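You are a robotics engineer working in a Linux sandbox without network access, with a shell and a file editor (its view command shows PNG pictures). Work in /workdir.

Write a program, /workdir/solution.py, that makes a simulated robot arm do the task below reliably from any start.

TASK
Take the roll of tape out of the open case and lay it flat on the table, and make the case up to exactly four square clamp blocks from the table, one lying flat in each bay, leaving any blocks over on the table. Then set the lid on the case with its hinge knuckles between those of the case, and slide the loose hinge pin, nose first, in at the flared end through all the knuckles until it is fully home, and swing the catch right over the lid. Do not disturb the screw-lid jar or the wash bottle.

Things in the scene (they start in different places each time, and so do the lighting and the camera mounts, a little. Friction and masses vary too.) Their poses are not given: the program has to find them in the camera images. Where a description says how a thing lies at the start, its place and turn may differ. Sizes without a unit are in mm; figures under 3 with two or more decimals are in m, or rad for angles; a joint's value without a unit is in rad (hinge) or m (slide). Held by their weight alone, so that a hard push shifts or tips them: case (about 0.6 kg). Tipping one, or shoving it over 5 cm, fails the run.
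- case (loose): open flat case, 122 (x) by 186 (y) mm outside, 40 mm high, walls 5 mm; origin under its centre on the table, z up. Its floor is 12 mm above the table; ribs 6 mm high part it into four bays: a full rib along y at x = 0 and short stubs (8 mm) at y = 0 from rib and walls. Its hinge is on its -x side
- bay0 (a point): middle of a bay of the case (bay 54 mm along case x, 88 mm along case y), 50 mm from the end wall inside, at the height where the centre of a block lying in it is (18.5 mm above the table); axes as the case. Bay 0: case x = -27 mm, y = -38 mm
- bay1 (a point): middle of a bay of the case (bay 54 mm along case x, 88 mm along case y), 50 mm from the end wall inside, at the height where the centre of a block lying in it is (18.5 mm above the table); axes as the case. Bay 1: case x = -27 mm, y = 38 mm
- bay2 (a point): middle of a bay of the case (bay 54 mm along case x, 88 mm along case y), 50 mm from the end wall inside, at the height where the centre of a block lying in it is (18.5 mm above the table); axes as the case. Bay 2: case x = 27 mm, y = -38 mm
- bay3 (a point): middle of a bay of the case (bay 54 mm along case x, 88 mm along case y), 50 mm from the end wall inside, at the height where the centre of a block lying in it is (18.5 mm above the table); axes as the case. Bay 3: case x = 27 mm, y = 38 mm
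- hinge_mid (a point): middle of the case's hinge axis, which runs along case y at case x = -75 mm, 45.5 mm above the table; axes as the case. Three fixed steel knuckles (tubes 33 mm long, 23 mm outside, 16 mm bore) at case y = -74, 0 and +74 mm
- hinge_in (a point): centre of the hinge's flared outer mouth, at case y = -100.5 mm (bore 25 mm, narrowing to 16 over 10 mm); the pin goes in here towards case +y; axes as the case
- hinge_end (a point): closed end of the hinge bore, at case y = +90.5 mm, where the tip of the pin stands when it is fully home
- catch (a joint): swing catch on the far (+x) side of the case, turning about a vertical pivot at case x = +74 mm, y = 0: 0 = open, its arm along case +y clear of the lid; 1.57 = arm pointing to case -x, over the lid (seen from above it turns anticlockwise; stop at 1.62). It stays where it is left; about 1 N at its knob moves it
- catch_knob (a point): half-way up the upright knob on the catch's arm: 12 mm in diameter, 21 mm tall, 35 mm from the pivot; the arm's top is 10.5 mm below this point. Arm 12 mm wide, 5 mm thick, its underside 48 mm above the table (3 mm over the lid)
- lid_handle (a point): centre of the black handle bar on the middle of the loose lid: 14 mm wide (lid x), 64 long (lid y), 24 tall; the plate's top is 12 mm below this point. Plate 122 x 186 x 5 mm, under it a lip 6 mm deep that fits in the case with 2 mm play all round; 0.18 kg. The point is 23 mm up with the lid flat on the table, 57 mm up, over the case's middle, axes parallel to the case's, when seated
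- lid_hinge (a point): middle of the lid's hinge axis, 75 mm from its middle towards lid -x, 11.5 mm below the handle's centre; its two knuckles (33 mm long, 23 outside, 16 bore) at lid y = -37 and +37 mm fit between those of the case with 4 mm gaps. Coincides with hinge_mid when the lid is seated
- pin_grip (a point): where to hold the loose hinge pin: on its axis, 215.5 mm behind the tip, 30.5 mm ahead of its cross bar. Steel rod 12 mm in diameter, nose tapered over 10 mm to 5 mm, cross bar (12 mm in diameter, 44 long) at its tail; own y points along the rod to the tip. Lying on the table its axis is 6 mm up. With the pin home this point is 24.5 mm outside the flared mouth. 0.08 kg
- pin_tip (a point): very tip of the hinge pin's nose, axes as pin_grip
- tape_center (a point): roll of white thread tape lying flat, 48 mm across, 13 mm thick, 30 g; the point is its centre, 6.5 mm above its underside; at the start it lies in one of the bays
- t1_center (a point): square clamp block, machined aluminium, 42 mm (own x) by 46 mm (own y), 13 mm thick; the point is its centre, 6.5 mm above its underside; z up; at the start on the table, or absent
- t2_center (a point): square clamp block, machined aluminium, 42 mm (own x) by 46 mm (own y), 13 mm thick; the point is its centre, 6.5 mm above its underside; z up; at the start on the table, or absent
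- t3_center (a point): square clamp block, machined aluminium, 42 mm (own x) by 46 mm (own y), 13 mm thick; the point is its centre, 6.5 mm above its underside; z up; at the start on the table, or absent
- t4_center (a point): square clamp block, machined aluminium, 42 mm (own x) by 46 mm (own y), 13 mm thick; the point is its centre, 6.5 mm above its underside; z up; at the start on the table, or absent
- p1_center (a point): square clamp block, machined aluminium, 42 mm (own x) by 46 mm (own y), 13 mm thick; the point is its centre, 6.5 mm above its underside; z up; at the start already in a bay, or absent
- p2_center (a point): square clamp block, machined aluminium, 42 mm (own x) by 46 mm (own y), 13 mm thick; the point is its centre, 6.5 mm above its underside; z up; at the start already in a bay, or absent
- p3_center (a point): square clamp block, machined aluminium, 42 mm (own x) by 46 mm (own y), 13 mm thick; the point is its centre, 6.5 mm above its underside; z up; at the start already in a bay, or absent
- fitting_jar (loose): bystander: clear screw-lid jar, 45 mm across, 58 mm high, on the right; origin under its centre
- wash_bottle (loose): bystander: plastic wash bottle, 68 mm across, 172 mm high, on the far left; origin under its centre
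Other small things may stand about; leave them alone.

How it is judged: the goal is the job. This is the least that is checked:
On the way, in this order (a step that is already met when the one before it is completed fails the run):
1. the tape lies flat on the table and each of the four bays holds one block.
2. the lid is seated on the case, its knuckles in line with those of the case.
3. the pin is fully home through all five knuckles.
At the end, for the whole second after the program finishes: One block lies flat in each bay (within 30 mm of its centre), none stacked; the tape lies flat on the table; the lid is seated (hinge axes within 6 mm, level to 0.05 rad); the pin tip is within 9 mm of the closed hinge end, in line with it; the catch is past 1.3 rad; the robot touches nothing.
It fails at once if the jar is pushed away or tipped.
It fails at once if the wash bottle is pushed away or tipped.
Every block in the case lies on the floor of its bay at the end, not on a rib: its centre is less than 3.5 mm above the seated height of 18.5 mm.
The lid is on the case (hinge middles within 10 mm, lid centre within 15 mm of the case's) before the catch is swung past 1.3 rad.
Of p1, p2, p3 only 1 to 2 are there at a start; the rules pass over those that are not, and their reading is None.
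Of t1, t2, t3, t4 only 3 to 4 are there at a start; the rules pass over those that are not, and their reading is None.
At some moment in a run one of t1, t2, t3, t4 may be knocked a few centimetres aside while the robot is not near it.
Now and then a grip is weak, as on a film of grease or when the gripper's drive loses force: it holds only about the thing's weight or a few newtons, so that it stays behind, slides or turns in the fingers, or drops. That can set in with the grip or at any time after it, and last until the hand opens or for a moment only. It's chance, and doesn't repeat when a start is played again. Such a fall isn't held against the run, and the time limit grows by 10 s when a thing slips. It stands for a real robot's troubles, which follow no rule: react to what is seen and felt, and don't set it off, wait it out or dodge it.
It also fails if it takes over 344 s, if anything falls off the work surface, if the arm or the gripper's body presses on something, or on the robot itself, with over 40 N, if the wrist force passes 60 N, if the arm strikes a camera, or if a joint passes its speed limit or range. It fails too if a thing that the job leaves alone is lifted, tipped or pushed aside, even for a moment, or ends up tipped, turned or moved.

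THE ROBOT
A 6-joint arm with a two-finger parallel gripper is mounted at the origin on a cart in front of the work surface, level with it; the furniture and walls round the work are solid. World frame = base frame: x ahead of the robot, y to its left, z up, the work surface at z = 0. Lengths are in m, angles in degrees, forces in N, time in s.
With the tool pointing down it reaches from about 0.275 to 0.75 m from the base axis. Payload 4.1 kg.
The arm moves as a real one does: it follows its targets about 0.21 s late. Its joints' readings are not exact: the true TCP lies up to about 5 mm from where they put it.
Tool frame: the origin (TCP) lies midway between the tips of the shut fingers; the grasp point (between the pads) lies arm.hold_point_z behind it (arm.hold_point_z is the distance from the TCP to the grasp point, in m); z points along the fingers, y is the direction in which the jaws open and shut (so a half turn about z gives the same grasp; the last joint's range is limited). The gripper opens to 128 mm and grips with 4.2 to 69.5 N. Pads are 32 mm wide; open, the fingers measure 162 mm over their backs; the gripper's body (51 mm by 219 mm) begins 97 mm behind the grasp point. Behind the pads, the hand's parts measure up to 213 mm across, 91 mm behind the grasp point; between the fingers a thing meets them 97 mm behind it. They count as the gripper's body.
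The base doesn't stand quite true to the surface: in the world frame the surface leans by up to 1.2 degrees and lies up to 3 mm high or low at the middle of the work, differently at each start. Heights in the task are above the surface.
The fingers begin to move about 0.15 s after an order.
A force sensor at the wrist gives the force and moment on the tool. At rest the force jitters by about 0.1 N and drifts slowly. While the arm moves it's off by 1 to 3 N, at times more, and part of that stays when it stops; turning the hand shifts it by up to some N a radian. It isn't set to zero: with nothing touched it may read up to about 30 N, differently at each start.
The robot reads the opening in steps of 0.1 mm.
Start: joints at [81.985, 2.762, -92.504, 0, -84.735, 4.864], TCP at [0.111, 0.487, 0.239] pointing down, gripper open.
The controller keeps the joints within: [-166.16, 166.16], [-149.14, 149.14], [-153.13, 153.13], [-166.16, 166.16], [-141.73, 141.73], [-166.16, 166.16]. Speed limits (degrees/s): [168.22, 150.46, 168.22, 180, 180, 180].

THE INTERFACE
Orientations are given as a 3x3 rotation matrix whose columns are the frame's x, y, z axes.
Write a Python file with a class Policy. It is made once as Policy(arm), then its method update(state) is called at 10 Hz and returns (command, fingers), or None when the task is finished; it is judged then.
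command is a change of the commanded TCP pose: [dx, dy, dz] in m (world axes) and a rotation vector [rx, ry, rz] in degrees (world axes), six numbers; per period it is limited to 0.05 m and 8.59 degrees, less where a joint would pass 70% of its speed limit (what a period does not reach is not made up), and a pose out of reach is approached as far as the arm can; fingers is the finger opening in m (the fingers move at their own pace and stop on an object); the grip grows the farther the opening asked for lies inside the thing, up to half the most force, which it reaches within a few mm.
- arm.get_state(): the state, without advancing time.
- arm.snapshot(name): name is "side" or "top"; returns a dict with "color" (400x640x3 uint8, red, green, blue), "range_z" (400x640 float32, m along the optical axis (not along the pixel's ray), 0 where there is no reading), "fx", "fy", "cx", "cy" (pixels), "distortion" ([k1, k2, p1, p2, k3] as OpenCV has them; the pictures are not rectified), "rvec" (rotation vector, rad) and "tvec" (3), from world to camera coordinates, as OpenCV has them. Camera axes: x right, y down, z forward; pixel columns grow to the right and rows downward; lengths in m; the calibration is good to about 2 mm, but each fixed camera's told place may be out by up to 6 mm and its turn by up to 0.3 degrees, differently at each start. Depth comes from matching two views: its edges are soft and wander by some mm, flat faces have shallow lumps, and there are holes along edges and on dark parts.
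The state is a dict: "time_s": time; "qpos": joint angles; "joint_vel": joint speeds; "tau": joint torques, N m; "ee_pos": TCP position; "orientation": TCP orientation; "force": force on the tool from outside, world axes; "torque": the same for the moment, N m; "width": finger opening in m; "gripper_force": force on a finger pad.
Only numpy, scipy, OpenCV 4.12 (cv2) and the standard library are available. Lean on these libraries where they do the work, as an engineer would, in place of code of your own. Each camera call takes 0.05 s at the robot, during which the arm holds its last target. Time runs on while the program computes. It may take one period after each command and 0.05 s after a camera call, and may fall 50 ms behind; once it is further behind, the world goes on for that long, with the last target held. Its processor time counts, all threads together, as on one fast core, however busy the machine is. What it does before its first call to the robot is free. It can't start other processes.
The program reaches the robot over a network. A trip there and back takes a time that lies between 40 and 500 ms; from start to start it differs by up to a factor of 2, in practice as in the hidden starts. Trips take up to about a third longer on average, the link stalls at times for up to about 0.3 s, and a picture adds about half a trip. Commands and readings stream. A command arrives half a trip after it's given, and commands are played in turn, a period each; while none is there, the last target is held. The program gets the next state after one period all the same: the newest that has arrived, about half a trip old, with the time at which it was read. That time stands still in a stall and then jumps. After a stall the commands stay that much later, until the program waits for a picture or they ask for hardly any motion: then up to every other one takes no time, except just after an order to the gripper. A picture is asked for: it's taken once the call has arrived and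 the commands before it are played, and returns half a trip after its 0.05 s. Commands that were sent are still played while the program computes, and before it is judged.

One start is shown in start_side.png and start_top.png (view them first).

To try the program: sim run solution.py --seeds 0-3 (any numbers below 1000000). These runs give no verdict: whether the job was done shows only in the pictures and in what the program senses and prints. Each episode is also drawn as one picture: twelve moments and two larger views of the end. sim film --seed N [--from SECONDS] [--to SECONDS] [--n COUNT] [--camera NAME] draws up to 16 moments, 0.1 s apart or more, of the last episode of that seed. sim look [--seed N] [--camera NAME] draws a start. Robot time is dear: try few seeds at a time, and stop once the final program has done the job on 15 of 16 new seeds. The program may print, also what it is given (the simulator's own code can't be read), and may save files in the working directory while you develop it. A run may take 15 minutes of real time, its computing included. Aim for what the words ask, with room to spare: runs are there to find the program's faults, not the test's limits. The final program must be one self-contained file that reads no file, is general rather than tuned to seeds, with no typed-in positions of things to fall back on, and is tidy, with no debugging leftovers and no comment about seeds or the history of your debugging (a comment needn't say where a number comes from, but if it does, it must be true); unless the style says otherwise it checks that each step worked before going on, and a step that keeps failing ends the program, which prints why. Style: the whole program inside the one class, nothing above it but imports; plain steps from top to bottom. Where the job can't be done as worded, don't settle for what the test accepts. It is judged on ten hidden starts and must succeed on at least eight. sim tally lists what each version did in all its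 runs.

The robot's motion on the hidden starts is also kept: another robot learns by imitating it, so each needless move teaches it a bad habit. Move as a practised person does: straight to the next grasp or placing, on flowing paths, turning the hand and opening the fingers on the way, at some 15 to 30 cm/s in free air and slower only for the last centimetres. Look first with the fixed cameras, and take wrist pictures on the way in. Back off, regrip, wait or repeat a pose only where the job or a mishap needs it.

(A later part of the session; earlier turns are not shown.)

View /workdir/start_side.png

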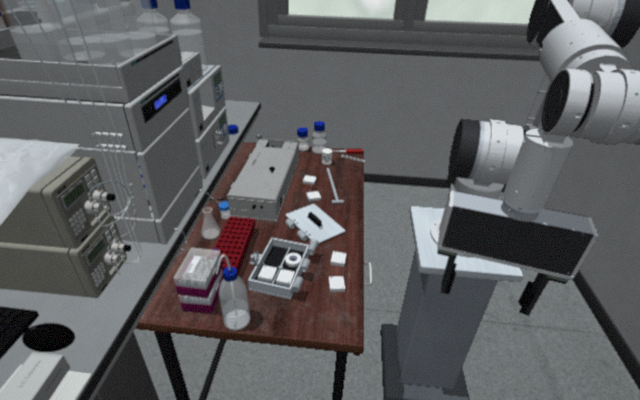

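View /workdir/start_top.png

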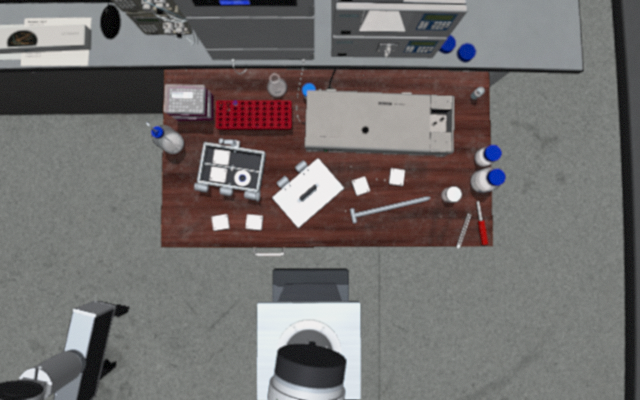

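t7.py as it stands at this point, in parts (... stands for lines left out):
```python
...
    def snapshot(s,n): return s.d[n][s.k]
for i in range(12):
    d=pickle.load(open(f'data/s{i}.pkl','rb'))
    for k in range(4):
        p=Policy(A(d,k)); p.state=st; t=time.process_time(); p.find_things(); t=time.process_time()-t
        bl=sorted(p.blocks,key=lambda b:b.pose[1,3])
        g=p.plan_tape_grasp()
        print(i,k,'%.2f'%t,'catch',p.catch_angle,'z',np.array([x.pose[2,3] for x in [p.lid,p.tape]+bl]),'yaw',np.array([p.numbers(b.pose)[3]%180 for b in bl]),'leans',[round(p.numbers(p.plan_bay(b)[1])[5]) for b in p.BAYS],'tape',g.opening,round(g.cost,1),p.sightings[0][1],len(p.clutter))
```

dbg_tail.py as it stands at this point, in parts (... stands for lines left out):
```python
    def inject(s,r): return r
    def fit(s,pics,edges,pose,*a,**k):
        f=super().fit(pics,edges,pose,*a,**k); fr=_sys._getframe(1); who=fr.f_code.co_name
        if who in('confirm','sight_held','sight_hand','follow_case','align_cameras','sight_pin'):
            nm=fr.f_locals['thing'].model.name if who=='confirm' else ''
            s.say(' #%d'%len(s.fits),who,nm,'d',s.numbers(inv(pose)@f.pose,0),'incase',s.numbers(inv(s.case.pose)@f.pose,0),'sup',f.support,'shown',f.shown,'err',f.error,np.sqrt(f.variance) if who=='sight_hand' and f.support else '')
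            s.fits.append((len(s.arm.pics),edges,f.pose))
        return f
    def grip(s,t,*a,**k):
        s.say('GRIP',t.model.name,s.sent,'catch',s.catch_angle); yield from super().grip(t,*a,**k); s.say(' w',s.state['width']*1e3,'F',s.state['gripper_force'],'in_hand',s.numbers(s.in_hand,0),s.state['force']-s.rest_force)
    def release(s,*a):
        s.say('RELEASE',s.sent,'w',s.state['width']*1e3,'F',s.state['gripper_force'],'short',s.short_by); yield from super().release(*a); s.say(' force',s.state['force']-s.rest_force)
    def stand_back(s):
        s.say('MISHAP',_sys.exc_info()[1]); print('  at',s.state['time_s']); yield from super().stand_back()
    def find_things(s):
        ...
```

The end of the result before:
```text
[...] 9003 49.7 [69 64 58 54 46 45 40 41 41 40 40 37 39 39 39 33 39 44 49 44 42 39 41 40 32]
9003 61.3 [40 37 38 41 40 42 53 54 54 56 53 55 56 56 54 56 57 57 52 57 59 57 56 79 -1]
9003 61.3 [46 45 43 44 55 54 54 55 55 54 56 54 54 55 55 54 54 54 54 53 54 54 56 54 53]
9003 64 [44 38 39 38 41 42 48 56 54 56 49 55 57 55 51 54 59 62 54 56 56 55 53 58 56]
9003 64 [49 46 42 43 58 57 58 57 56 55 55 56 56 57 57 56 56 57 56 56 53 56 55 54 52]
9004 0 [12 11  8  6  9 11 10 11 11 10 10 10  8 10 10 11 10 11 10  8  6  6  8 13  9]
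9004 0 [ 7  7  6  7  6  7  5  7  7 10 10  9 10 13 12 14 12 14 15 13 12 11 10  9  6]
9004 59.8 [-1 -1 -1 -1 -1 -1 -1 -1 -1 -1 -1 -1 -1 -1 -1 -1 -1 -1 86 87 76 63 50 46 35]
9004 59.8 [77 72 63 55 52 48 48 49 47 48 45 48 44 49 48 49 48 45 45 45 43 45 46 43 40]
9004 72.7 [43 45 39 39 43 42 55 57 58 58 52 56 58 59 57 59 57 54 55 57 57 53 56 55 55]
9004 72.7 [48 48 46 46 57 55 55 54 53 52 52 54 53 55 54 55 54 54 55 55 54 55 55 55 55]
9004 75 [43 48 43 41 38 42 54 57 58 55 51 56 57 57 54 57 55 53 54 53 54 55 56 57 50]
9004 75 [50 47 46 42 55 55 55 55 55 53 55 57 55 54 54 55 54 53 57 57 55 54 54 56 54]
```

```bash
cd /workdir; python3 - <<'E'
from ed import *
meth('find_things','''
    def find_things(self):
        """With the arm out of the way, finds everything on the table."""
        self.pictures = top, side = self.picture("top"), self.picture("side")
        self.mark_things(top)
        self.lid = self.find_lid(top)
        self.find_case(top)
        first = not self.sightings
        if first:
            self.align_cameras(side)
            self.sent, self.rest_force = self.numbers(self.reading()), self.state["force"]
        self.pin = self.find_pin(top)
        count = len(self.blocks)
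        self.tape, self.blocks = self.find_tape(top), self.find_blocks(top)
        if not self.packed:
            self.tape = self.tape or self.find_fallen(top, self.tape_model)
            if not self.tape:
                raise self.Mishap("the tape is not to be seen")
            if len(self.blocks) < count:
                self.blocks += filter(None, [self.find_fallen(top, self.block_model)])
        if first:
            self.clutter = self.find_clutter()
            self.sight_hand()
            if not self.sightings:
                raise self.Mishap("the hand is not to be seen")
''')
meth('take_tape_out','''
    def take_tape_out(self):
        if self.packed or self.on_table(self.tape):
            return
        grasp = self.plan_tape_grasp()
        above = self.raised(grasp.pose, max(30, 62 - grasp.pose[2, 3]))
        yield from self.travel(above, grasp.opening, ease=6)
        self.look()
        yield from self.move([(self.raised(grasp.pose, 28), 50), (self.raised(grasp.pose, 10), 80),
                              (grasp.pose, self.SLOW)])
        yield from self.grip(self.tape, 47)
        yield from self.lay_on_table(drop=1)
''')
meth('fill_bays','''
    def fill_bays(self):
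        while not self.packed:
            strays = [b for b in self.blocks if not self.bay_of(b) and not self.on_table(b)]
            if strays:
                block = max(strays, key=lambda b: b.pose[2, 3])
                grasp = self.plan_block_grasp([block], [(block.pose, self.flat_grip(0, z)) for z in (7, 9.5)])
                yield from self.travel(grasp.pose, grasp.opening, ease=20)
                yield from self.grip(block, 44)
                yield from self.lay_on_table(drop=5)
                raise self.Mishap("a block lay astray and has been put back on the table")

            empty = [bay for bay in self.BAYS if bay not in map(self.bay_of, self.blocks)]
            if not empty:
                return
            grasp = self.plan_block_grasp(filter(self.on_table, self.blocks), [self.plan_bay(bay) for bay in empty])
            self.confirm(grasp.thing)
            yield from self.travel(grasp.pose, grasp.opening)
            self.follow_case()
            yield from self.grip(grasp.thing, 44)
            self.follow_case()
            self.check_packing()
            seat = self.case.pose @ self.frame(*grasp.bay, self.FLOOR + 0.5, -grasp.turn)
            yield from self.travel(seat @ inv(self.in_hand))
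            yield from self.release(4)
'''.replace("            self.follow_case()\n            yield from self.grip","            yield from self.grip"))
rep('self.case.pose, 15), 40)','self.case.pose, 17), 40)',
'''holding_at(-1.5 * nudge, 0, 62), ease=0, margin=24,
                                   then=[(holding_at(nudge, 0, 56), 30)])''','''holding_at(-1.5 * nudge, -7, 65), ease=0, margin=24,
                                   then=[(holding_at(nudge, -7, 61), 30)])''',
'''by the edge of the lid.
''','''by the edge of the lid.
        # The lid is then checked a little off centre, where its end stands out from the rim.
''',
'spread=(1, 3, 3, 1, 0.3, 0.2))','spread=(1, 0.7, 2, 1, 0.2, 0.05))',
'[(self.raised(seated, 17), 25), (self.raised(seated, 8), 35), (seated, 20)], feel=5)','''[(self.raised(seated, 21), 30), (self.raised(seated, 8), 40), (seated, 20)],
                                 feel=(8, 8, 3.5))''')
meth('slide_pin_home','''
    def slide_pin_home(self):
        if self.pin_home():
            return
        grasp = self.off_the_floor(self.either_way(self.pin.pose, self.pin_pose(self.MOUTH_Y), -10), 36)
        opening = max((36, 28, 22), key=lambda width: min(self.room(grasp, width, self.pin), width / 2 - 6))
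        yield from self.travel(self.raised(grasp, 22), opening, ease=6)
        self.look()
        self.check_lid()
        yield from self.move([(grasp, self.SLOW)])
        yield from self.grip(self.pin, 12)

        if self.pin_depth() is None:
            yield from self.carry_pin(self.pin_pose(self.MOUTH_Y - 24) @ inv(self.in_hand),
                                      self.pin_pose(self.MOUTH_Y - 14) @ inv(self.in_hand))
            self.look()
            self.sight_held(spread=(0.5, 0.5, 0, 0.5, 0, 0))
            self.check_pin_level()

        # The case slides at a few newtons, so the push is slow until the nose is in the lid's knuckle.
        for _ in range(4):
            tip_y = self.apply(inv(self.case.pose) @ self.hand() @ self.in_hand, (0, self.PIN_REACH, 0))[1]
            stages = [(self.MOUTH_Y + 55, 35), (self.END_Y - 8, 60), (self.END_Y, 25)]
            yield from self.move([(self.pin_pose(y) @ inv(self.in_hand), speed) for y, speed in stages
                                  if y > min(tip_y, self.END_Y - 1)], feel=(8, 1.5, 8))
            if self.short_by < 3:
                yield from self.release(12)
                self.check_pin()
                return
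            before = self.case.pose
            self.in_hand = self.in_hand @ self.frame(z=-np.clip(self.load[2] / 5, -2, 2))
            self.look()
            self.follow_case(reach=12)
            if norm(self.case.pose[:2, 3] - before[:2, 3]) > 5:
                break
        raise self.Mishap("the pin jams")
''')
meth('swing_catch','''
    def swing_catch(self):
        """Takes the knob and turns the hand with it about the pivot, so the case is not dragged."""
        def holding(angle, lean):
            return self.catch_pose(angle) @ self.frame(0, 35) @ self.flat_grip(lean, 58)

        start = self.numbers(self.in_case(self.catch), 45)[3]
        if start > 82:
            return
        lean = self.least_lean(lambda lean: holding(start, lean))
        yield from self.travel(holding(start, lean), 26)
        yield from self.grip(self.catch, 12)
        yield from self.move([(holding(angle, lean), self.SLOW) for angle in np.linspace(start, 90, 10)[1:]])
        yield from self.release(10)
        yield from self.move([(self.raised(self.hand(), 20), 80),
                              (self.raised(self.hand() @ self.frame(40), 90), self.FAST)])
''')
meth('check_closed','''
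    def check_closed(self):
        self.look()
        self.check_lid()
        self.find_knob()
        self.check_pin()
        if self.numbers(self.in_case(self.catch), 45)[3] < 80:
            raise self.Mishap("the catch is not over the lid")
''')
meth('lay_on_table','''
    def lay_on_table(self, drop):
        thing = self.held
        yield from self.travel(self.raised(self.plan_free_spot(), drop))
        yield from self.release(12)
        thing.pose[2, 3] = 0
''')
rep('self.frame(*spot, 1, yaw)','self.frame(*spot, 0, yaw)','self.held) > 10:','self.held) > 14:',
'''    def pin_depth(self):''','''    def catch_pose(self, angle):
        return self.case.pose @ self.frame(74, 0, 0, angle)

    def pin_depth(self):''',
'''    def confirm(self, thing,''','''    def check_pin_level(self):
        """Checks by the side camera's depth that the pin has not sagged in the fingers."""
        x, y, z = self.apply(inv(self.hand() @ self.in_hand), self.cloud(self.pictures[1]).reshape(-1, 3)).T
        rod = (abs(x) < 8) & (z < 20) & (y > 90) & (y < 200)
        if np.median([z[rod][abs(y[rod] - along) < 6].max(initial=-45) for along in range(95, 200, 10)]) < -12:
            raise self.Mishap("the pin has sagged in the fingers")

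    def check_pin(self):
        self.follow_case(reach=6)
        fit = self.fit(self.pictures[:1], self.pin_model.tail, self.pin.pose, (3, 10, 0, 0, 0, 0))
        if fit.shown > 0.6:
            self.pin.pose = fit.pose
            if fit.support < 0.6 or not self.pin_home():
                raise self.Mishap("the pin is not home")

    def confirm(self, thing,''',
'''        room = self.gap(obstacles, pose, self.hand_boxes(opening))
''','''        body, *fingers = self.hand_boxes(opening)
        room = min(self.gap(obstacles, pose, fingers), 2 * self.gap(obstacles, pose, [body]))
''','of what it holds, at a pose."""','of what it holds, at a pose. The body needs only half as much."""',
'self.case, self.lid, self.pin, self.tape, *self.blocks]','self.case, self.catch, self.lid, self.pin, self.tape, *self.blocks]',
'self.case = self.lid =','self.case = self.catch = self.lid =',
'''        self.packed = False
''','''        self.clutter = np.empty((0, 3))
        self.packed = False
''',
'nudge = 4 if self.catch_angle > 5 else 0','nudge = 4 if self.numbers(self.in_case(self.catch), 45)[3] > 5 else 0',
'''                self.lid.pose = self.raised(self.case.pose, self.LID_SEAT)
''','''                self.lid.pose = self.raised(self.case.pose, self.LID_SEAT)
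                if nudge:
                    self.catch.pose = self.catch_pose(5)
''',
'''                pose = block.pose @ self.frame(yaw=turn) @ grip
''','''                pose = self.off_the_floor(block.pose @ self.frame(yaw=turn) @ grip, 60)
''','turn=turn, size=size, opening=opening,\n                                          bay','turn=turn, opening=opening, bay',
'''    def least_lean(''','''    def off_the_floor(self, pose, opening):
        """The pose, raised if need be so the fingertips clear the table or the case's floor."""
        tips = self.apply(pose, list(product((-16, 16), (-opening / 2 - 14, opening / 2 + 14), [0])))
        in_case = np.all(abs(self.apply(inv(self.case.pose), tips)[:, :2]) < (61, 93), axis=1)
        return self.raised(pose, np.max(1.7 + self.FLOOR * in_case - tips[:, 2], initial=0))

    def least_lean(''',
'''self.flat_grip(lean)), 5.5)
''','''self.flat_grip(lean)), 5.5)
            pose = self.off_the_floor(pose, 60)
''',
'''    def carry_pin(self, goal):
        """Carries the pin to the goal, turning it about its middle once it is under way."""''','''    def carry_pin(self, goal, last):
        """Carries the pin to the goal, turning it about its middle on the way, and eases on to last."""''',
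'''        speeds = [self.BRISK] + [self.FAST] * (len(way) - 2) + [self.BRISK]
        yield from self.move([(self.frame(*row), speed) for row, speed in zip(way, speeds)])''','''        path = [(self.frame(*row), self.FAST if index else self.BRISK) for index, row in enumerate(way)]
        yield from self.move(path + [(last, self.SLOW)])''')
meth('move','''
    def move(self, path, fingers=None, feel=None, guarded=True):
        """Follows (pose, speed) waypoints with the corners rounded off.

        fingers is (n, opening): the opening to ask for once n waypoints are passed. Meeting
        something is a mishap, unless feel gives the forces along the case's axes to stop at;
        short_by then tells how far from the end that was.
        """
        points = np.array([self.sent] + [self.aim(pose) for pose, _ in path])
        legs = [self.duration(leg, speed) for leg, (_, speed) in zip(np.diff(points, axis=0), path)]
        times = np.r_[0, np.cumsum(legs)]
        clock = np.arange(-0.3, times[-1] + 0.4, self.PERIOD / 4)
        window = np.hanning(27)
        track = np.column_stack([np.interp(clock, times, column) for column in points.T])
        track = ndimage.convolve1d(track, window / window.sum(), axis=0, mode="nearest")
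        ticks = list(zip(clock[4::4], track[4::4])) + [(np.inf, points[-1])] * (12 if feel else 0)
        self.short_by, self.load = 0, np.zeros(3)
        for time, numbers in ticks:
            if fingers and time >= times[fingers[0]]:
                self.opening = fingers[1]
            stride = numbers - self.sent
            yield self.command(numbers)
            if not guarded:
                continue
            if self.held and not self.gripping():
                name, self.held = self.held.model.name, None
                yield from self.brake(stride)
                raise self.Mishap(f"the {name} slipped out of the fingers")

            here = self.numbers(self.reading())
            to_go = norm(here[:3] - points[-1, :3])
            if norm(here[:3] - points[0, :3]) > 2:
                self.load += 0.6 * ((self.state["force"] - self.rest_force) @ self.case.pose[:3, :3] - self.load)
            if np.any(abs(self.load) > (feel or 9)):
                self.short_by = to_go
                for step in np.linspace(self.sent, here, 2 + int(self.duration(here - self.sent, 300) * 10))[1:]:
                    yield self.command(step)
                if feel or to_go < 2.5:
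                    return
                raise self.Mishap("the hand met something on its way")
            if time == np.inf and to_go < 0.7:
                return
''')
meth('grip','''
    def grip(self, thing, size):
        """Closes firmly on a thing, taking pictures meanwhile. A grip that feels slack is taken again."""
        for tries_left in (2, 1, 0):
            self.opening = size - 8
            yield self.command(self.sent)
            self.look(free=False)
            yield from self.await_fingers()
            width = self.state["width"] * 1000
            missed = abs(width - size) > 6
            if not missed and (self.state["gripper_force"] > 20 or not tries_left):
                break
            self.opening = max(size, width) + 6
            for _ in range(4):
                yield self.command(self.sent)
            if missed:
                raise self.Mishap(f"the fingers did not get the {thing.model.name}")
        self.held, self.grip_width, self.in_hand = thing, width, inv(self.hand()) @ thing.pose
        if thing is not self.catch:
            self.in_hand[1, 3] = 0  # The jaws centre it between them.

    def await_fingers(self):
        """Holds still for as long as the fingers are moving."""
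        width = np.inf
        while self.state["gripper_force"] < 20 and width - self.state["width"] > 0.0002:
            width = self.state["width"]
            yield self.command(self.sent)
''')
meth('look','''
    def look(self, free=True):
        """Takes both pictures with the arm at rest, and notes where they show the hand."""
        top, early = self.picture("top"), self.arm.get_state()
        side, self.state = self.picture("side"), self.arm.get_state()
        if norm(early["ee_pos"] - self.state["ee_pos"]) > 0.001:
            top, self.state = self.picture("top"), self.arm.get_state()
        self.pictures = top, side
        if free:
            self.sent, self.rest_force = self.numbers(self.reading()), self.state["force"]
        self.sight_hand()
''')
meth('find_case','''
    def find_case(self, top):
        """Finds the case by its rim, or by the lid if that lies in it, and the catch on it."""
        pose = self.lid.pose
        if self.case and abs(pose[2, 3] - self.LID_SEAT) < 2.5 and pose[2, 2] > 0.9995:
            self.shift_case(self.frame(*pose[:2, 3], 0, self.numbers(pose)[3]), play=2)
            self.find_knob()
            return
        for pose in self.search(top, self.case_model.sketch, top.inset > 48, range(0, 360, 3), 0.42, z=0):
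            self.case = Record(model=self.case_model, pose=self.fit([top], self.case_model.edges, pose).pose)
            poses = map(self.catch_pose, range(-4, 30))
            pose = max(poses, key=lambda pose: self.contrast(top, self.catch_model.edges, pose))
            self.catch = Record(model=self.catch_model, pose=pose)
            return
        if not self.case:
            raise self.Mishap("the case is not to be seen")
''')
meth('follow_case','''
    def follow_case(self, reach=2):
        """Updates the case's pose if it has been shoved, going by its rim or by the lid in it."""
        edges, height, play = self.case_model.edges, 0, 1.2
        if self.lid_seated():
            edges, height, play = self.lid_model.edges, self.LID_SEAT, 2
        fit = self.fit(self.pictures, edges, self.raised(self.case.pose, height), (20, 20, 0, 5, 0, 0), reach)
        if fit.support > 0.65 and fit.shown > 0.4:
            self.shift_case(self.raised(fit.pose, -height), play)
            if height:
                self.lid.pose = fit.pose

    def shift_case(self, pose, play):
        """Takes on a new pose for the case and what is fixed to it, if it differs by more than play."""
        x, y, _, yaw = self.numbers(inv(self.case.pose) @ pose, 0)[:4]
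        if norm((x, y, 1.5 * yaw)) > play:
            shift = pose @ inv(self.case.pose)
            for thing in [self.case, self.catch] + [self.pin] * (self.pin_depth() is not None):
                thing.pose = shift @ thing.pose
''')
meth('find_lid','''
    def find_lid(self, top):
        model = self.lid_model
        for pose in self.search(top, model.sketch, top.inset > 45, range(0, 360, 3), 0.3):
            for _ in range(2):
                pose = self.settle(top, model, self.fit([top], model.edges, pose).pose, [0], doubt=3)
            if pose[2, 3] > 1 and self.sightings:
                return Record(model=model, pose=self.fit(self.pictures, model.edges, pose, (5, 5, 1, 5, 0.3, 0.3)).pose)
            return Record(model=model, pose=self.fit([top], model.edges, pose).pose)
        raise self.Mishap("the lid is not to be seen")
''')
meth('find_pin','''
    def find_pin(self, top):
        """Finds the pin on the table, propped on something, or sticking out of the hinge."""
        model, camera = self.pin_model, top.camera
        where = (top.inset > 4) & (top.inset < 16) & (top.points[..., 2] < 65) & (top.grey > 90)
        pose = next(self.search(top, model.sketch, where, range(0, 360, 2), 0.4, z=6), None)
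        if pose is None:
            raise self.Mishap("the pin is not to be seen")
        fit = self.fit([top], model.edges, pose)
        pose = fit.pose if fit.support > 0.8 else self.fit([top], model.tail, pose, (5, 5, 0, 0.5, 0, 0)).pose
        ridge = cv2.dilate(top.points[..., 2], np.ones((3, 3)))

        def axis_point(along):
            """Depth flattens so thin a rod, which is made up for here."""
            points = self.apply(pose, [(0, along + step, 0) for step in (0, -8, -4, 4, 8)])
            seen = np.median(self.sample(ridge, self.project(camera, points)))
            return self.on_ray(camera, points[0], np.interp(seen, (15, 16, 42, 60), (6, 13, 45, 62)))

        tail, ahead = axis_point(-30.5), axis_point(170)
        knuckle = self.apply(self.case.pose, (self.HINGE_X, self.MOUTH_Y + 15, self.HINGE_Z - 1))
        across, along, _ = self.apply(inv(pose), self.on_ray(camera, knuckle, 6))
        if abs(across) < 12 and 25 < along < 225 and axis_point(along - 32)[2] > 25:
            outside, inside = along + 30.5, max(self.PIN_REACH - along, 1)
            tail = self.on_ray(camera, tail, np.clip(tail[2], 43.5 - 4 * outside / inside, 44.5))
            ahead = knuckle
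            if inside > 100:
                ahead = self.apply(self.case.pose, (self.HINGE_X, 0, self.HINGE_Z - 1))
        x, y, z = heading = (ahead - tail) / norm(ahead - tail)
        return Record(model=model, pose=self.frame(*tail + 30.5 * heading, *np.degrees([np.arctan2(-x, y), np.arcsin(z)])))
''')
meth('find_tape','''
    def find_tape(self, top):
        model = self.tape_model
        for pose in self.search(top, model.sketch, top.inset > 15, [0], 0.6):
            pose = self.settle(top, model, self.fit([top], model.edges, pose).pose, self.LEVELS)
            return Record(model=model, pose=self.fit([top], model.edges, pose).pose)
''')
meth('find_blocks','''
    def find_blocks(self, top):
        """The blocks that show, and those known to lie in bays that something may now cover."""
        model, blocks = self.block_model, []
        where = (top.inset > 15) & (cv2.erode(top.grey, np.ones((7, 7))) > 80) & (top.points[..., 2] < 50)
        for pose in self.search(top, model.sketch, where, range(0, 180, 6), 0.62):
            pose = self.settle(top, model, self.fit([top], model.edges, pose).pose, self.LEVELS)
            fits = [self.fit([top], model.edges, pose @ self.frame(yaw=turn), reach=1) for turn in (0, 90)]
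            fit = min(fits, key=lambda fit: fit.error)
            if fit.support > 0.85 and fit.error < 0.3:
                blocks.append(Record(model=model, pose=fit.pose))
        hidden = [old for old in filter(self.bay_of, self.blocks)
                  if all(norm((old.pose - new.pose)[:3, 3] * (1, 1, 3)) > 30 for new in blocks)]
        return blocks + hidden

    def find_fallen(self, top, model):
        """Finds by its height a white thing that has fallen among other white things."""
        where = (top.inset > 0) & (top.grey > 80) & (top.points[..., 2] > 8)
        floor = self.apply(self.case.pose, self.grid(112, 176, self.FLOOR + 1))
        where[where] = KDTree(np.vstack([self.obstacles(), floor])).query(top.points[where])[0] > 8
        labels, count = ndimage.label(ndimage.binary_opening(where, np.ones((5, 5))))
        if not count or not self.sightings:
            return None
        points = top.points[labels == np.bincount(labels.ravel())[1:].argmax() + 1]
        (x, y), _, yaw = cv2.minAreaRect(points[:, :2].astype(np.float32))
        pose = self.frame(x, y, np.median(points[:, 2]) - 13, yaw)
        return Record(model=model, pose=self.settle(top, model, pose, self.LEVELS))
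''')
meth('find_knob','''
    def find_knob(self):
        """Updates the catch from where its knob stands up over the lid."""
        points = np.vstack([self.cloud(picture).reshape(-1, 3) for picture in self.pictures])
        x, y, z = self.apply(inv(self.catch_pose(0)), points).T
        knob = (abs(np.hypot(x, y) - 35) < 12) & (z > 58) & (z < 80) & (x < 12) & (y > -15)
        if knob.sum() < 4:
            raise self.Mishap("the catch's knob is not to be seen")
        self.catch.pose = self.catch_pose(np.degrees(np.arctan2(-x[knob].mean(), y[knob].mean())))
''')
meth('settle','''
    def settle(self, top, model, pose, levels, doubt=6):
        """Gives a flat thing's pose the height and tilt that the top camera's depth shows."""
        camera, thickness = top.camera, model.face[0, 2]
        columns, rows = self.project(camera, self.apply(pose, model.face)).round().astype(int).T
        points, middle = top.points[rows, columns], self.apply(pose, (0, 0, thickness))
        terms = np.c_[points[:, :2] - middle[:2], np.ones(len(points))]
        *slope, height = least_squares(lambda w: terms @ w - points[:, 2], (0, 0, np.median(points[:, 2])),
                                       lambda w: terms.copy(), loss="cauchy", f_scale=2).x

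        # Depth is lumpy: a thing that is hardly above one of its resting levels lies flat on it.
        level = max((z for z in levels if z + thickness < height + 4), default=0) + thickness
        if height < level + doubt and (norm(slope) < 0.3 or level == thickness):
            slope, height = (0, 0), level
        tilt = np.clip(np.degrees(np.arctan([slope[1], -slope[0]])), -25, 25)
        face = self.frame(*self.on_ray(camera, middle, height), 0, *tilt)
        return face @ self.frame(z=-thickness, yaw=self.numbers(pose)[3])
''')
rep('''    @staticmethod
    def project(''','''    @staticmethod
    def on_ray(camera, point, height):
        """The point at a given height on the camera's line of sight to a point."""
        ray = point - camera.pose[:3, 3]
        return point + ray * (height - point[2]) / ray[2]

    @staticmethod
    def project(''',
'''            ray = camera.pose[:3, :3] @ camera.rays[row, column]
            x, y, _ = camera.pose[:3, 3] + ray * (height - camera.pose[2, 3]) / ray[2]
''','''            x, y, _ = self.on_ray(camera, self.apply(camera.pose, camera.rays[row, column]), height)
''',
'''    FLOOR, RIM, LID_SEAT = 12, 40, 34
''','''    FLOOR, LID_SEAT = 12, 34
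    LEVELS = (0, 12, 25)  # A block can lie flat on the table, in a bay or on another block there.
''',
'''grid(12, 44, 56, 74, 15), grid(14, 12, 74, 70, 35)]))
        self.catch_edges = np.vstack([ring(6, 74, y=35), line([(6, 6, 53), (6, 28, 53)])])
''','''grid(12, 12, 56, 74)]))
        self.catch_model = Record(
            name="catch", edges=np.vstack([ring(6, 74, y=35), line([(6, 6, 53), (6, 28, 53)])]), rest=0,
            box=((0, 35, 63.5), (6, 6, 10.5)), surface=np.vstack([grid(12, 35, 53, 0, 17), grid(12, 12, 74, 0, 35)]))
''',
'''sketch=np.vstack([rod[::4], bar]), rest=6,
''','''sketch=np.vstack([rod[::4], bar]), rest=6,
            tail=np.vstack([rod[rod[:, 0, 1] < 0], bar]),
''',
'''        self.clutter = self.apply(self.case.pose, self.grid(122, 186, 0))
        apart = KDTree(self.obstacles()[:, :2]).query''','''        known = np.vstack([self.obstacles(), self.apply(self.case.pose, self.grid(122, 186, 0))])
        apart = KDTree(known[:, :2]).query''')
rep("s.catch_angle)","s.numbers(s.in_case(s.catch),45)[3])","'sight_pin'","'check_pin'","    def stand_back","""    def find_knob(s):
        super().find_knob(); s.say('KNOB',s.numbers(s.in_case(s.catch),45)[3])
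    def stand_back""",fn='dbg_tail.py')
rep("p.catch_angle","round(p.numbers(p.in_case(p.catch),45)[3])","    for k in range(4):","    for k in range(4):",",len(p.clutter))",",p.numbers(p.pin.pose))",fn='t7.py')
E
export OMP_NUM_THREADS=1 OPENBLAS_NUM_THREADS=1; python3 t7.py; python3 - <<'E'
from off import *
for n,ts in ((9003,(44.6,64,86)),(9004,(55,75,96))):
    p,d=start(n); p.packed=True
    for t in ts:
        at(p,t); p.find_things(); print(n,t,p.lid_seated(),p.pin_depth(),[p.numbers(p.in_case(x),0) for x in (p.lid,p.pin,p.catch)])
E
```

```text
0 0 1.84 catch 10 z [ 0.  8.  0. 12. 12.  0.  0.] yaw [140.9 168.5 169.1  41.3  31.6] leans [0, 0, 0, 0] tape 62 -6.1 [ 8.1 -2.4 10.6] [ 546.2 -407.6    6.     0.1    0.     0. ]
0 1 1.72 catch 9 z [ 0. 12.  0. 12. 12.  0.  0.] yaw [140.9 168.5 169.   41.3  31.6] leans [0, 0, 0, 0] tape 62 -6.5 [ 8.  -2.3 10.5] [ 546.2 -407.6    6.     0.1    0.     0. ]
0 2 1.78 catch 9 z [ 0.  12.   0.  12.  12.   0.  38.3  0. ] yaw [141.  168.5 169.   41.3 167.6  31.6] leans [0, 0, 0, 0] tape 62 -6.5 [ 8.4 -2.5 10.5] [ 546.2 -407.5    6.     0.1    0.     0. ]
0 3 1.74 catch 10 z [ 0.  12.   0.  12.  12.   0.  35.8  0. ] yaw [141.  168.4 169.   41.3 164.9  31.6] leans [0, 0, 0, 0] tape 62 -6.5 [ 8.5 -3.1 11.5] [ 546.2 -407.6    6.     0.1    0.     0. ]
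1 0 1.77 catch 13 z [ 0. 12.  0.  0.  0. 12.  0.] yaw [ 4.2 26.1 29.   9.8 31.8] leans [0, 0, 0, 0] tape 58 -5.0 [0.5 2.5 4.5] [ 493.7 -184.4    6.  -182.5    0.     0. ]
1 1 1.65 catch 13 z [ 0. 12.  0.  0.  0. 12.  0.] yaw [ 4.3 26.1 29.   9.9 31.8] leans [0, 0, 0, 0] tape 58 -5.0 [0.4 2.5 4.6] [ 493.7 -184.4    6.  -182.5    0.     0. ]
1 2 1.62 catch 13 z [ 0. 12.  0.  0.  0. 12.  0.] yaw [ 4.2 26.  29.   9.9 31.9] leans [0, 0, 0, 0] tape 58 -5.0 [0.4 2.4 4.7] [ 493.7 -184.3    6.  -182.5    0.     0. ]
1 3 1.71 catch 13 z [ 0. 12.  0.  0.  0. 12.  0.] yaw [ 4.2 26.1 28.9 10.  31.9] leans [0, 0, 0, 0] tape 58 -5.0 [0.3 2.8 3.9] [ 493.7 -184.4    6.  -182.5    0.     0. ]
2 0 1.54 catch 11 z [ 0. 12.  0.  0. 12.  0. 12.  0.] yaw [  8.5 166.5 170.6 169.6 170.5 120.7] leans [0, 0, 0, -25] tape 62 -5.6 [ 6.6 -1.7  8.8] [ 374.7 -399.7    6.   -11.9    0.     0. ]
2 1 1.65 catch 11 z [ 0. 12.  0.  0. 12.  0. 12.  0.] yaw [  8.4 166.4 170.6 169.6 170.5 120.6] leans [0, 0, 0, -25] tape 62 -5.6 [ 6.7 -1.7  8.5] [ 374.8 -399.6    6.   -11.9    0.     0. ]
2 2 1.59 catch 11 z [ 0. 12.  0.  0. 12.  0. 12.  0.] yaw [  8.4 166.5 170.6 169.6 170.5 120.7] leans [0, 0, 0, -25] tape 62 -5.5 [ 6.9 -1.8  8.7] [ 374.8 -399.6    6.   -11.9    0.     0. ]
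2 3 1.65 catch 11 z [ 0. 12.  0.  0. 12.  0. 12.  0.] yaw [  8.5 166.5 170.7 169.7 170.5 120.6] leans [0, 0, 0, -25] tape 62 -5.6 [ 6.9 -2.   8.9] [ 374.8 -399.7    6.   -11.9    0.     0. ]
3 0 1.72 catch 11 z [ 0.  12.   0.   0.   0.  12.  29.4  0. ] yaw [177.2  16.1  15.4   1.2 177.5 171.2] leans [0, 0, 0, 0] tape 62 -6.1 [ 3.9 -8.5  7.2] [ 445.9 -353.6    6.     4.7    0.     0. ]
3 1 1.67 catch 11 z [ 0. 12.  0.  0.  0. 12.  0.] yaw [177.2  16.1  15.4   1.1 171.3] leans [0, 0, 0, 0] tape 62 -6.1 [ 3.8 -8.6  7.4] [ 445.9 -353.7    6.     4.7    0.     0. ]
3 2 1.61 catch 11 z [ 0.  12.   0.   0.   0.  12.  31.2  0. ] yaw [177.2  16.   15.4   1.1 178.6 171.3] leans [0, 0, 0, 0] tape 62 -6.1 [ 3.5 -8.3  6.9] [ 445.9 -353.7    6.     4.7    0.     0. ]
3 3 1.77 catch 11 z [ 0.  12.   0.   0.   0.  12.  31.1  0. ] yaw [177.3  16.   15.4   1.2 176.8 171.2] leans [0, 0, 0, 0] tape 62 -6.0 [ 3.9 -8.7  7.3] [ 445.9 -353.7    6.     4.7    0.     0. ]
4 0 1.57 catch 3 z [ 0. 12.  0.  0.  0. 12. 12.] yaw [142.5 122.9  45.  170.9 171.7] leans [0, 0, 0, 0] tape 58 -3.5 [ 0.3 -0.3  2.7] [ 362.  -275.6    6.   -14.6    0.     0. ]
4 1 1.72 catch 3 z [ 0. 12.  0.  0.  0. 12. 12.] yaw [142.5 122.8  45.  170.8 171.7] leans [0, 0, 0, 0] tape 58 -3.6 [ 0.5 -0.6  2.9] [ 362.1 -275.6    6.   -14.6    0.     0. ]
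4 2 1.47 catch 3 z [ 0. 12.  0.  0.  0. 12. 12.] yaw [142.6 122.9  45.  170.8 171.9] leans [0, 0, 0, 0] tape 58 -3.5 [ 0.8 -0.7  3. ] [ 362.1 -275.6    6.   -14.6    0.     0. ]
4 3 1.47 catch 3 z [ 0. 12.  0.  0.  0. 12. 12.] yaw [142.6 122.8  44.9 170.9 171.8] leans [0, 0, 0, 0] tape 58 -3.5 [ 0.7 -0.5  2.7] [ 362.1 -275.6    6.   -14.6    0.     0. ]
5 0 1.49 catch 9 z [ 0. 12.  0.  0.  0.  0. 12.] yaw [137.7  67.5  96.4 115.1 173.7] leans [0, 0, 0, 0] tape 58 -5.0 [ 3.7 -1.9  1.9] [ 422.  -174.6    6.  -164.5    0.     0. ]
5 1 1.25 catch 9 z [ 0. 12.  0.  0.  0.  0. 12.] yaw [137.8  67.5  96.4 115.2 173.6] leans [0, 0, 0, 0] tape 58 -5.0 [ 3.9 -1.9  2. ] [ 422.  -174.6    6.  -164.5    0.     0. ]
5 2 1.38 catch 9 z [ 0. 12.  0.  0.  0.  0. 12.] yaw [137.7  67.4  96.3 115.1 173.6] leans [0, 0, 0, 0] tape 58 -5.0 [ 3.7 -1.7  1.9] [ 422.  -174.6    6.  -164.5    0.     0. ]
5 3 1.49 catch 9 z [ 0. 12.  0.  0.  0.  0. 12.] yaw [137.6  67.5  96.4 115.1 173.8] leans [0, 0, 0, 0] tape 58 -5.0 [ 3.4 -1.6  1.6] [ 422.  -174.6    6.  -164.5    0.     0. ]
6 0 1.86 catch 10 z [ 0. 12.  0.  0.  0. 12.] yaw [ 49.7 111.3  87.4 177.5] leans [0, 0, 0, 0] tape 58 -5.0 [ 1.1 -6.7  8.9] [ 425.7 -341.7    6.    -2.2    0.     0. ]
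6 1 1.45 catch 10 z [ 0. 12.  0.  0.  0. 12.] yaw [ 49.8 111.3  87.5 177.4] leans [0, 0, 0, -10] tape 58 -5.0 [ 1.  -6.6  8.5] [ 425.7 -341.7    6.    -2.2    0.     0. ]
6 2 1.77 catch 10 z [ 0. 12.  0.  0.  0. 12.] yaw [ 49.8 111.4  87.4 177.5] leans [0, 0, 0, 0] tape 58 -5.0 [ 0.8 -6.3  8.2] [ 425.7 -341.7    6.    -2.2    0.     0. ]
6 3 1.52 catch 10 z [ 0. 12.  0.  0.  0. 12.] yaw [ 49.7 111.3  87.5 177.5] leans [0, 0, 0, -10] tape 58 -5.0 [ 0.4 -6.1  7.7] [ 425.7 -341.7    6.    -2.2    0.     0. ]
7 0 1.52 catch 2 z [ 0.  12.   0.   0.   0.  12.   0.  12.  35.2] yaw [ 16.2 164.5   1.5 176.  166.7 175.1 171. ] leans [0, 0, 0, -20] tape 58 -5.0 [ 1.4 -3.6  2.2] [ 427.1 -342.7    6.    -7.     0.     0. ]
7 1 1.32 catch 2 z [ 0. 12.  0.  0.  0. 12.  0. 12.] yaw [ 16.2 164.5   1.6 175.8 166.6 175.1] leans [0, 0, 0, -20] tape 58 -5.0 [ 1.2 -3.2  1.7] [ 427.1 -342.8    6.    -7.     0.     0. ]
7 2 1.32 catch 2 z [ 0. 12.  0.  0.  0. 12.  0. 12.] yaw [ 16.2 164.5   1.6 175.9 166.8 175.1] leans [0, 0, 0, -20] tape 58 -5.0 [ 1.5 -3.4  1.9] [ 427.1 -342.7    6.    -7.     0.     0. ]
7 3 1.59 catch 2 z [ 0.  12.   0.   0.   0.  12.   0.  12.  32.7] yaw [ 16.3 164.5   1.7 175.8 166.7 175.2 169.6] leans [0, 0, 0, -20] tape 58 -5.0 [ 1.5 -3.5  1.9] [ 427.1 -342.7    6.    -7.     0.     0. ]
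8 0 1.46 catch 3 z [ 0. 12.  0.  0.  0. 12.  0.] yaw [ 11.  114.1 107.2   4.8  97.6] leans [0, 0, 0, 0] tape 58 -5.0 [ 2.5 -3.7  5.7] [ 420.7 -347.4    6.    -8.     0.     0. ]
8 1 1.30 catch 4 z [ 0.  12.   0.   0.   0.  12.  33.9  0. ] yaw [ 11.2 114.1 107.2   4.9   3.2  97.6] leans [0, 0, 0, 0] tape 58 -5.0 [ 2.5 -3.5  5.1] [ 420.7 -347.4    6.    -8.     0.     0. ]
8 2 1.29 catch 4 z [ 0.  12.   0.   0.   0.  12.  33.1  0. ] yaw [ 11.1 114.1 107.1   4.9   3.1  97.6] leans [0, 0, 0, 0] tape 58 -5.0 [ 2.3 -3.4  5.1] [ 420.7 -347.3    6.    -8.     0.     0. ]
8 3 1.31 catch 4 z [ 0.  12.   0.   0.   0.  12.  31.7  0. ] yaw [ 11.1 114.2 107.2   4.9   2.6  97.5] leans [0, 0, 0, 0] tape 58 -5.0 [ 2.7 -4.   5.9] [ 420.7 -347.4    6.    -8.     0.     0. ]
9 0 1.19 catch 11 z [ 0. 12.  0.  0.  0. 12.] yaw [ 81.9 101.8  12.3   3.8] leans [0, 0, 0, 0] tape 58 -5.0 [10.2  0.7  3.8] [ 517.1 -386.2    6.    41.9    0.     0. ]
9 1 1.19 catch 11 z [ 0. 12.  0.  0.  0. 12.] yaw [ 82.  101.7  12.3   3.8] leans [0, 0, 0, 0] tape 58 -5.0 [10.5  0.4  4.1] [ 517.1 -386.2    6.    41.9    0.     0. ]
9 2 1.18 catch 11 z [ 0. 12.  0.  0.  0. 12.] yaw [ 82.  101.8  12.4   3.9] leans [0, 0, 0, 0] tape 58 -5.0 [10.7  0.2  4.4] [ 517.1 -386.2    6.    41.9    0.     0. ]
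9 3 1.47 catch 11 z [ 0. 12.  0.  0.  0. 12.] yaw [ 81.9 101.7  12.3   3.8] leans [0, 0, 0, 0] tape 58 -5.0 [10.7  0.4  4.1] [ 517.1 -386.1    6.    41.9    0.     0. ]
10 0 1.27 catch 13 z [ 0. 12.  0.  0. 12.  0.] yaw [ 67.  106.8 174.3 114.7] leans [0, 0, 0, 0] tape 55 -3.5 [ 1.8 -2.7 11.6] [ 411.7 -331.2    6.    -7.3    0.     0. ]
10 1 1.23 catch 13 z [ 0. 12.  0.  0. 12.  0.] yaw [ 67.  106.8 174.1 114.6] leans [0, 0, 0, 0] tape 55 -3.5 [ 1.7 -2.8 11.8] [ 411.7 -331.3    6.    -7.3    0.     0. ]
10 2 1.26 catch 13 z [ 0. 12.  0.  0. 12.  0.] yaw [ 67.  106.8 174.1 114.6] leans [0, 0, 0, 0] tape 55 -3.5 [ 2.2 -3.1 12.1] [ 411.7 -331.2    6.    -7.2    0.     0. ]
10 3 1.39 catch 13 z [ 0.  12.   0.   0.  12.  34.5  0. ] yaw [ 67.  106.9 174.3 170.2 114.6] leans [0, 0, 0, 0] tape 55 -3.5 [ 1.2 -2.3 10.7] [ 411.7 -331.3    6.    -7.3    0.     0. ]
11 0 1.50 catch 7 z [ 0. 12.  0.  0. 12. 12.  0.] yaw [164.1 167.4 171.2 170.8 158.3] leans [0, 0, 0, 0] tape 58 -5.0 [-5.9 -3.6  3.3] [ 428.1 -360.5    6.    -6.4    0.     0. ]
11 1 1.36 catch 7 z [ 0. 12.  0.  0. 12. 12.  0.] yaw [164.1 167.4 171.3 171.  158.4] leans [0, 0, 0, 0] tape 58 -5.0 [-5.6 -3.8  3.7] [ 428.1 -360.5    6.    -6.4    0.     0. ]
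11 2 1.34 catch 7 z [ 0. 12.  0.  0. 12. 12.  0.] yaw [164.1 167.4 171.4 170.8 158.2] leans [0, 0, 0, 0] tape 58 -5.0 [-5.6 -4.   3.9] [ 428.1 -360.5    6.    -6.4    0.     0. ]
11 3 1.38 catch 7 z [ 0. 12.  0.  0. 12. 12.  0.] yaw [164.2 167.3 171.4 170.6 158.3] leans [0, 0, 0, 0] tape 58 -5.0 [-5.6 -3.8  3.6] [ 428.1 -360.6    6.    -6.4    0.     0. ]
9003 44.6 True None [array([ 0.1,  0.6, 34.2,  0.2,  0.5,  0.1]), array([197.7,  80.4,  55.1,  82.9, -13.2,   0. ]), array([74. ,  0. ,  0. ,  6.4,  0. ,  0. ])]
9003 64 True 91.96542407348869 [array([-0. ,  0. , 34.2,  0. ,  0.6,  0.2]), array([ -75.2, -123.5,   44.5,   -0.1,    0. ,    0. ]), array([74. , -0. ,  0. , 73.8,  0. ,  0. ])]
9003 86 True -50.06532302979787 [array([ 0. ,  0. , 34.6,  0. ,  0.5,  0.8]), array([ -71.7, -263.5,   19.7,    1.1,    7.9,    0. ]), array([74. ,  0. ,  0. , 72.1,  0. ,  0. ])]
9004 55 True None [array([-1.1,  1.1, 33.6, -0.1,  0.5,  0.7]), array([ -29.4, -457.6,   14.6,  174.1,   16.4,    0. ]), array([74. ,  0. ,  0. , -0.5,  0. ,  0. ])]
9004 75 True 90.42265337341195 [array([-0. , -0. , 33.6,  0. ,  0.7,  1. ]), array([ -74.7, -125.1,   44.5,    0.1,    0. ,    0. ]), array([74. ,  0. ,  0. , 67.8,  0. ,  0. ])]
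9004 96 True -1.621336960475304 [array([ 0. ,  0. , 33.8,  0. ,  0.4,  1.1]), array([ -75.8, -217.1,   41.3,   -0.3,    1.4,    0. ]), array([74. ,  0. ,  0. , 54.5,  0. ,  0. ])]
```

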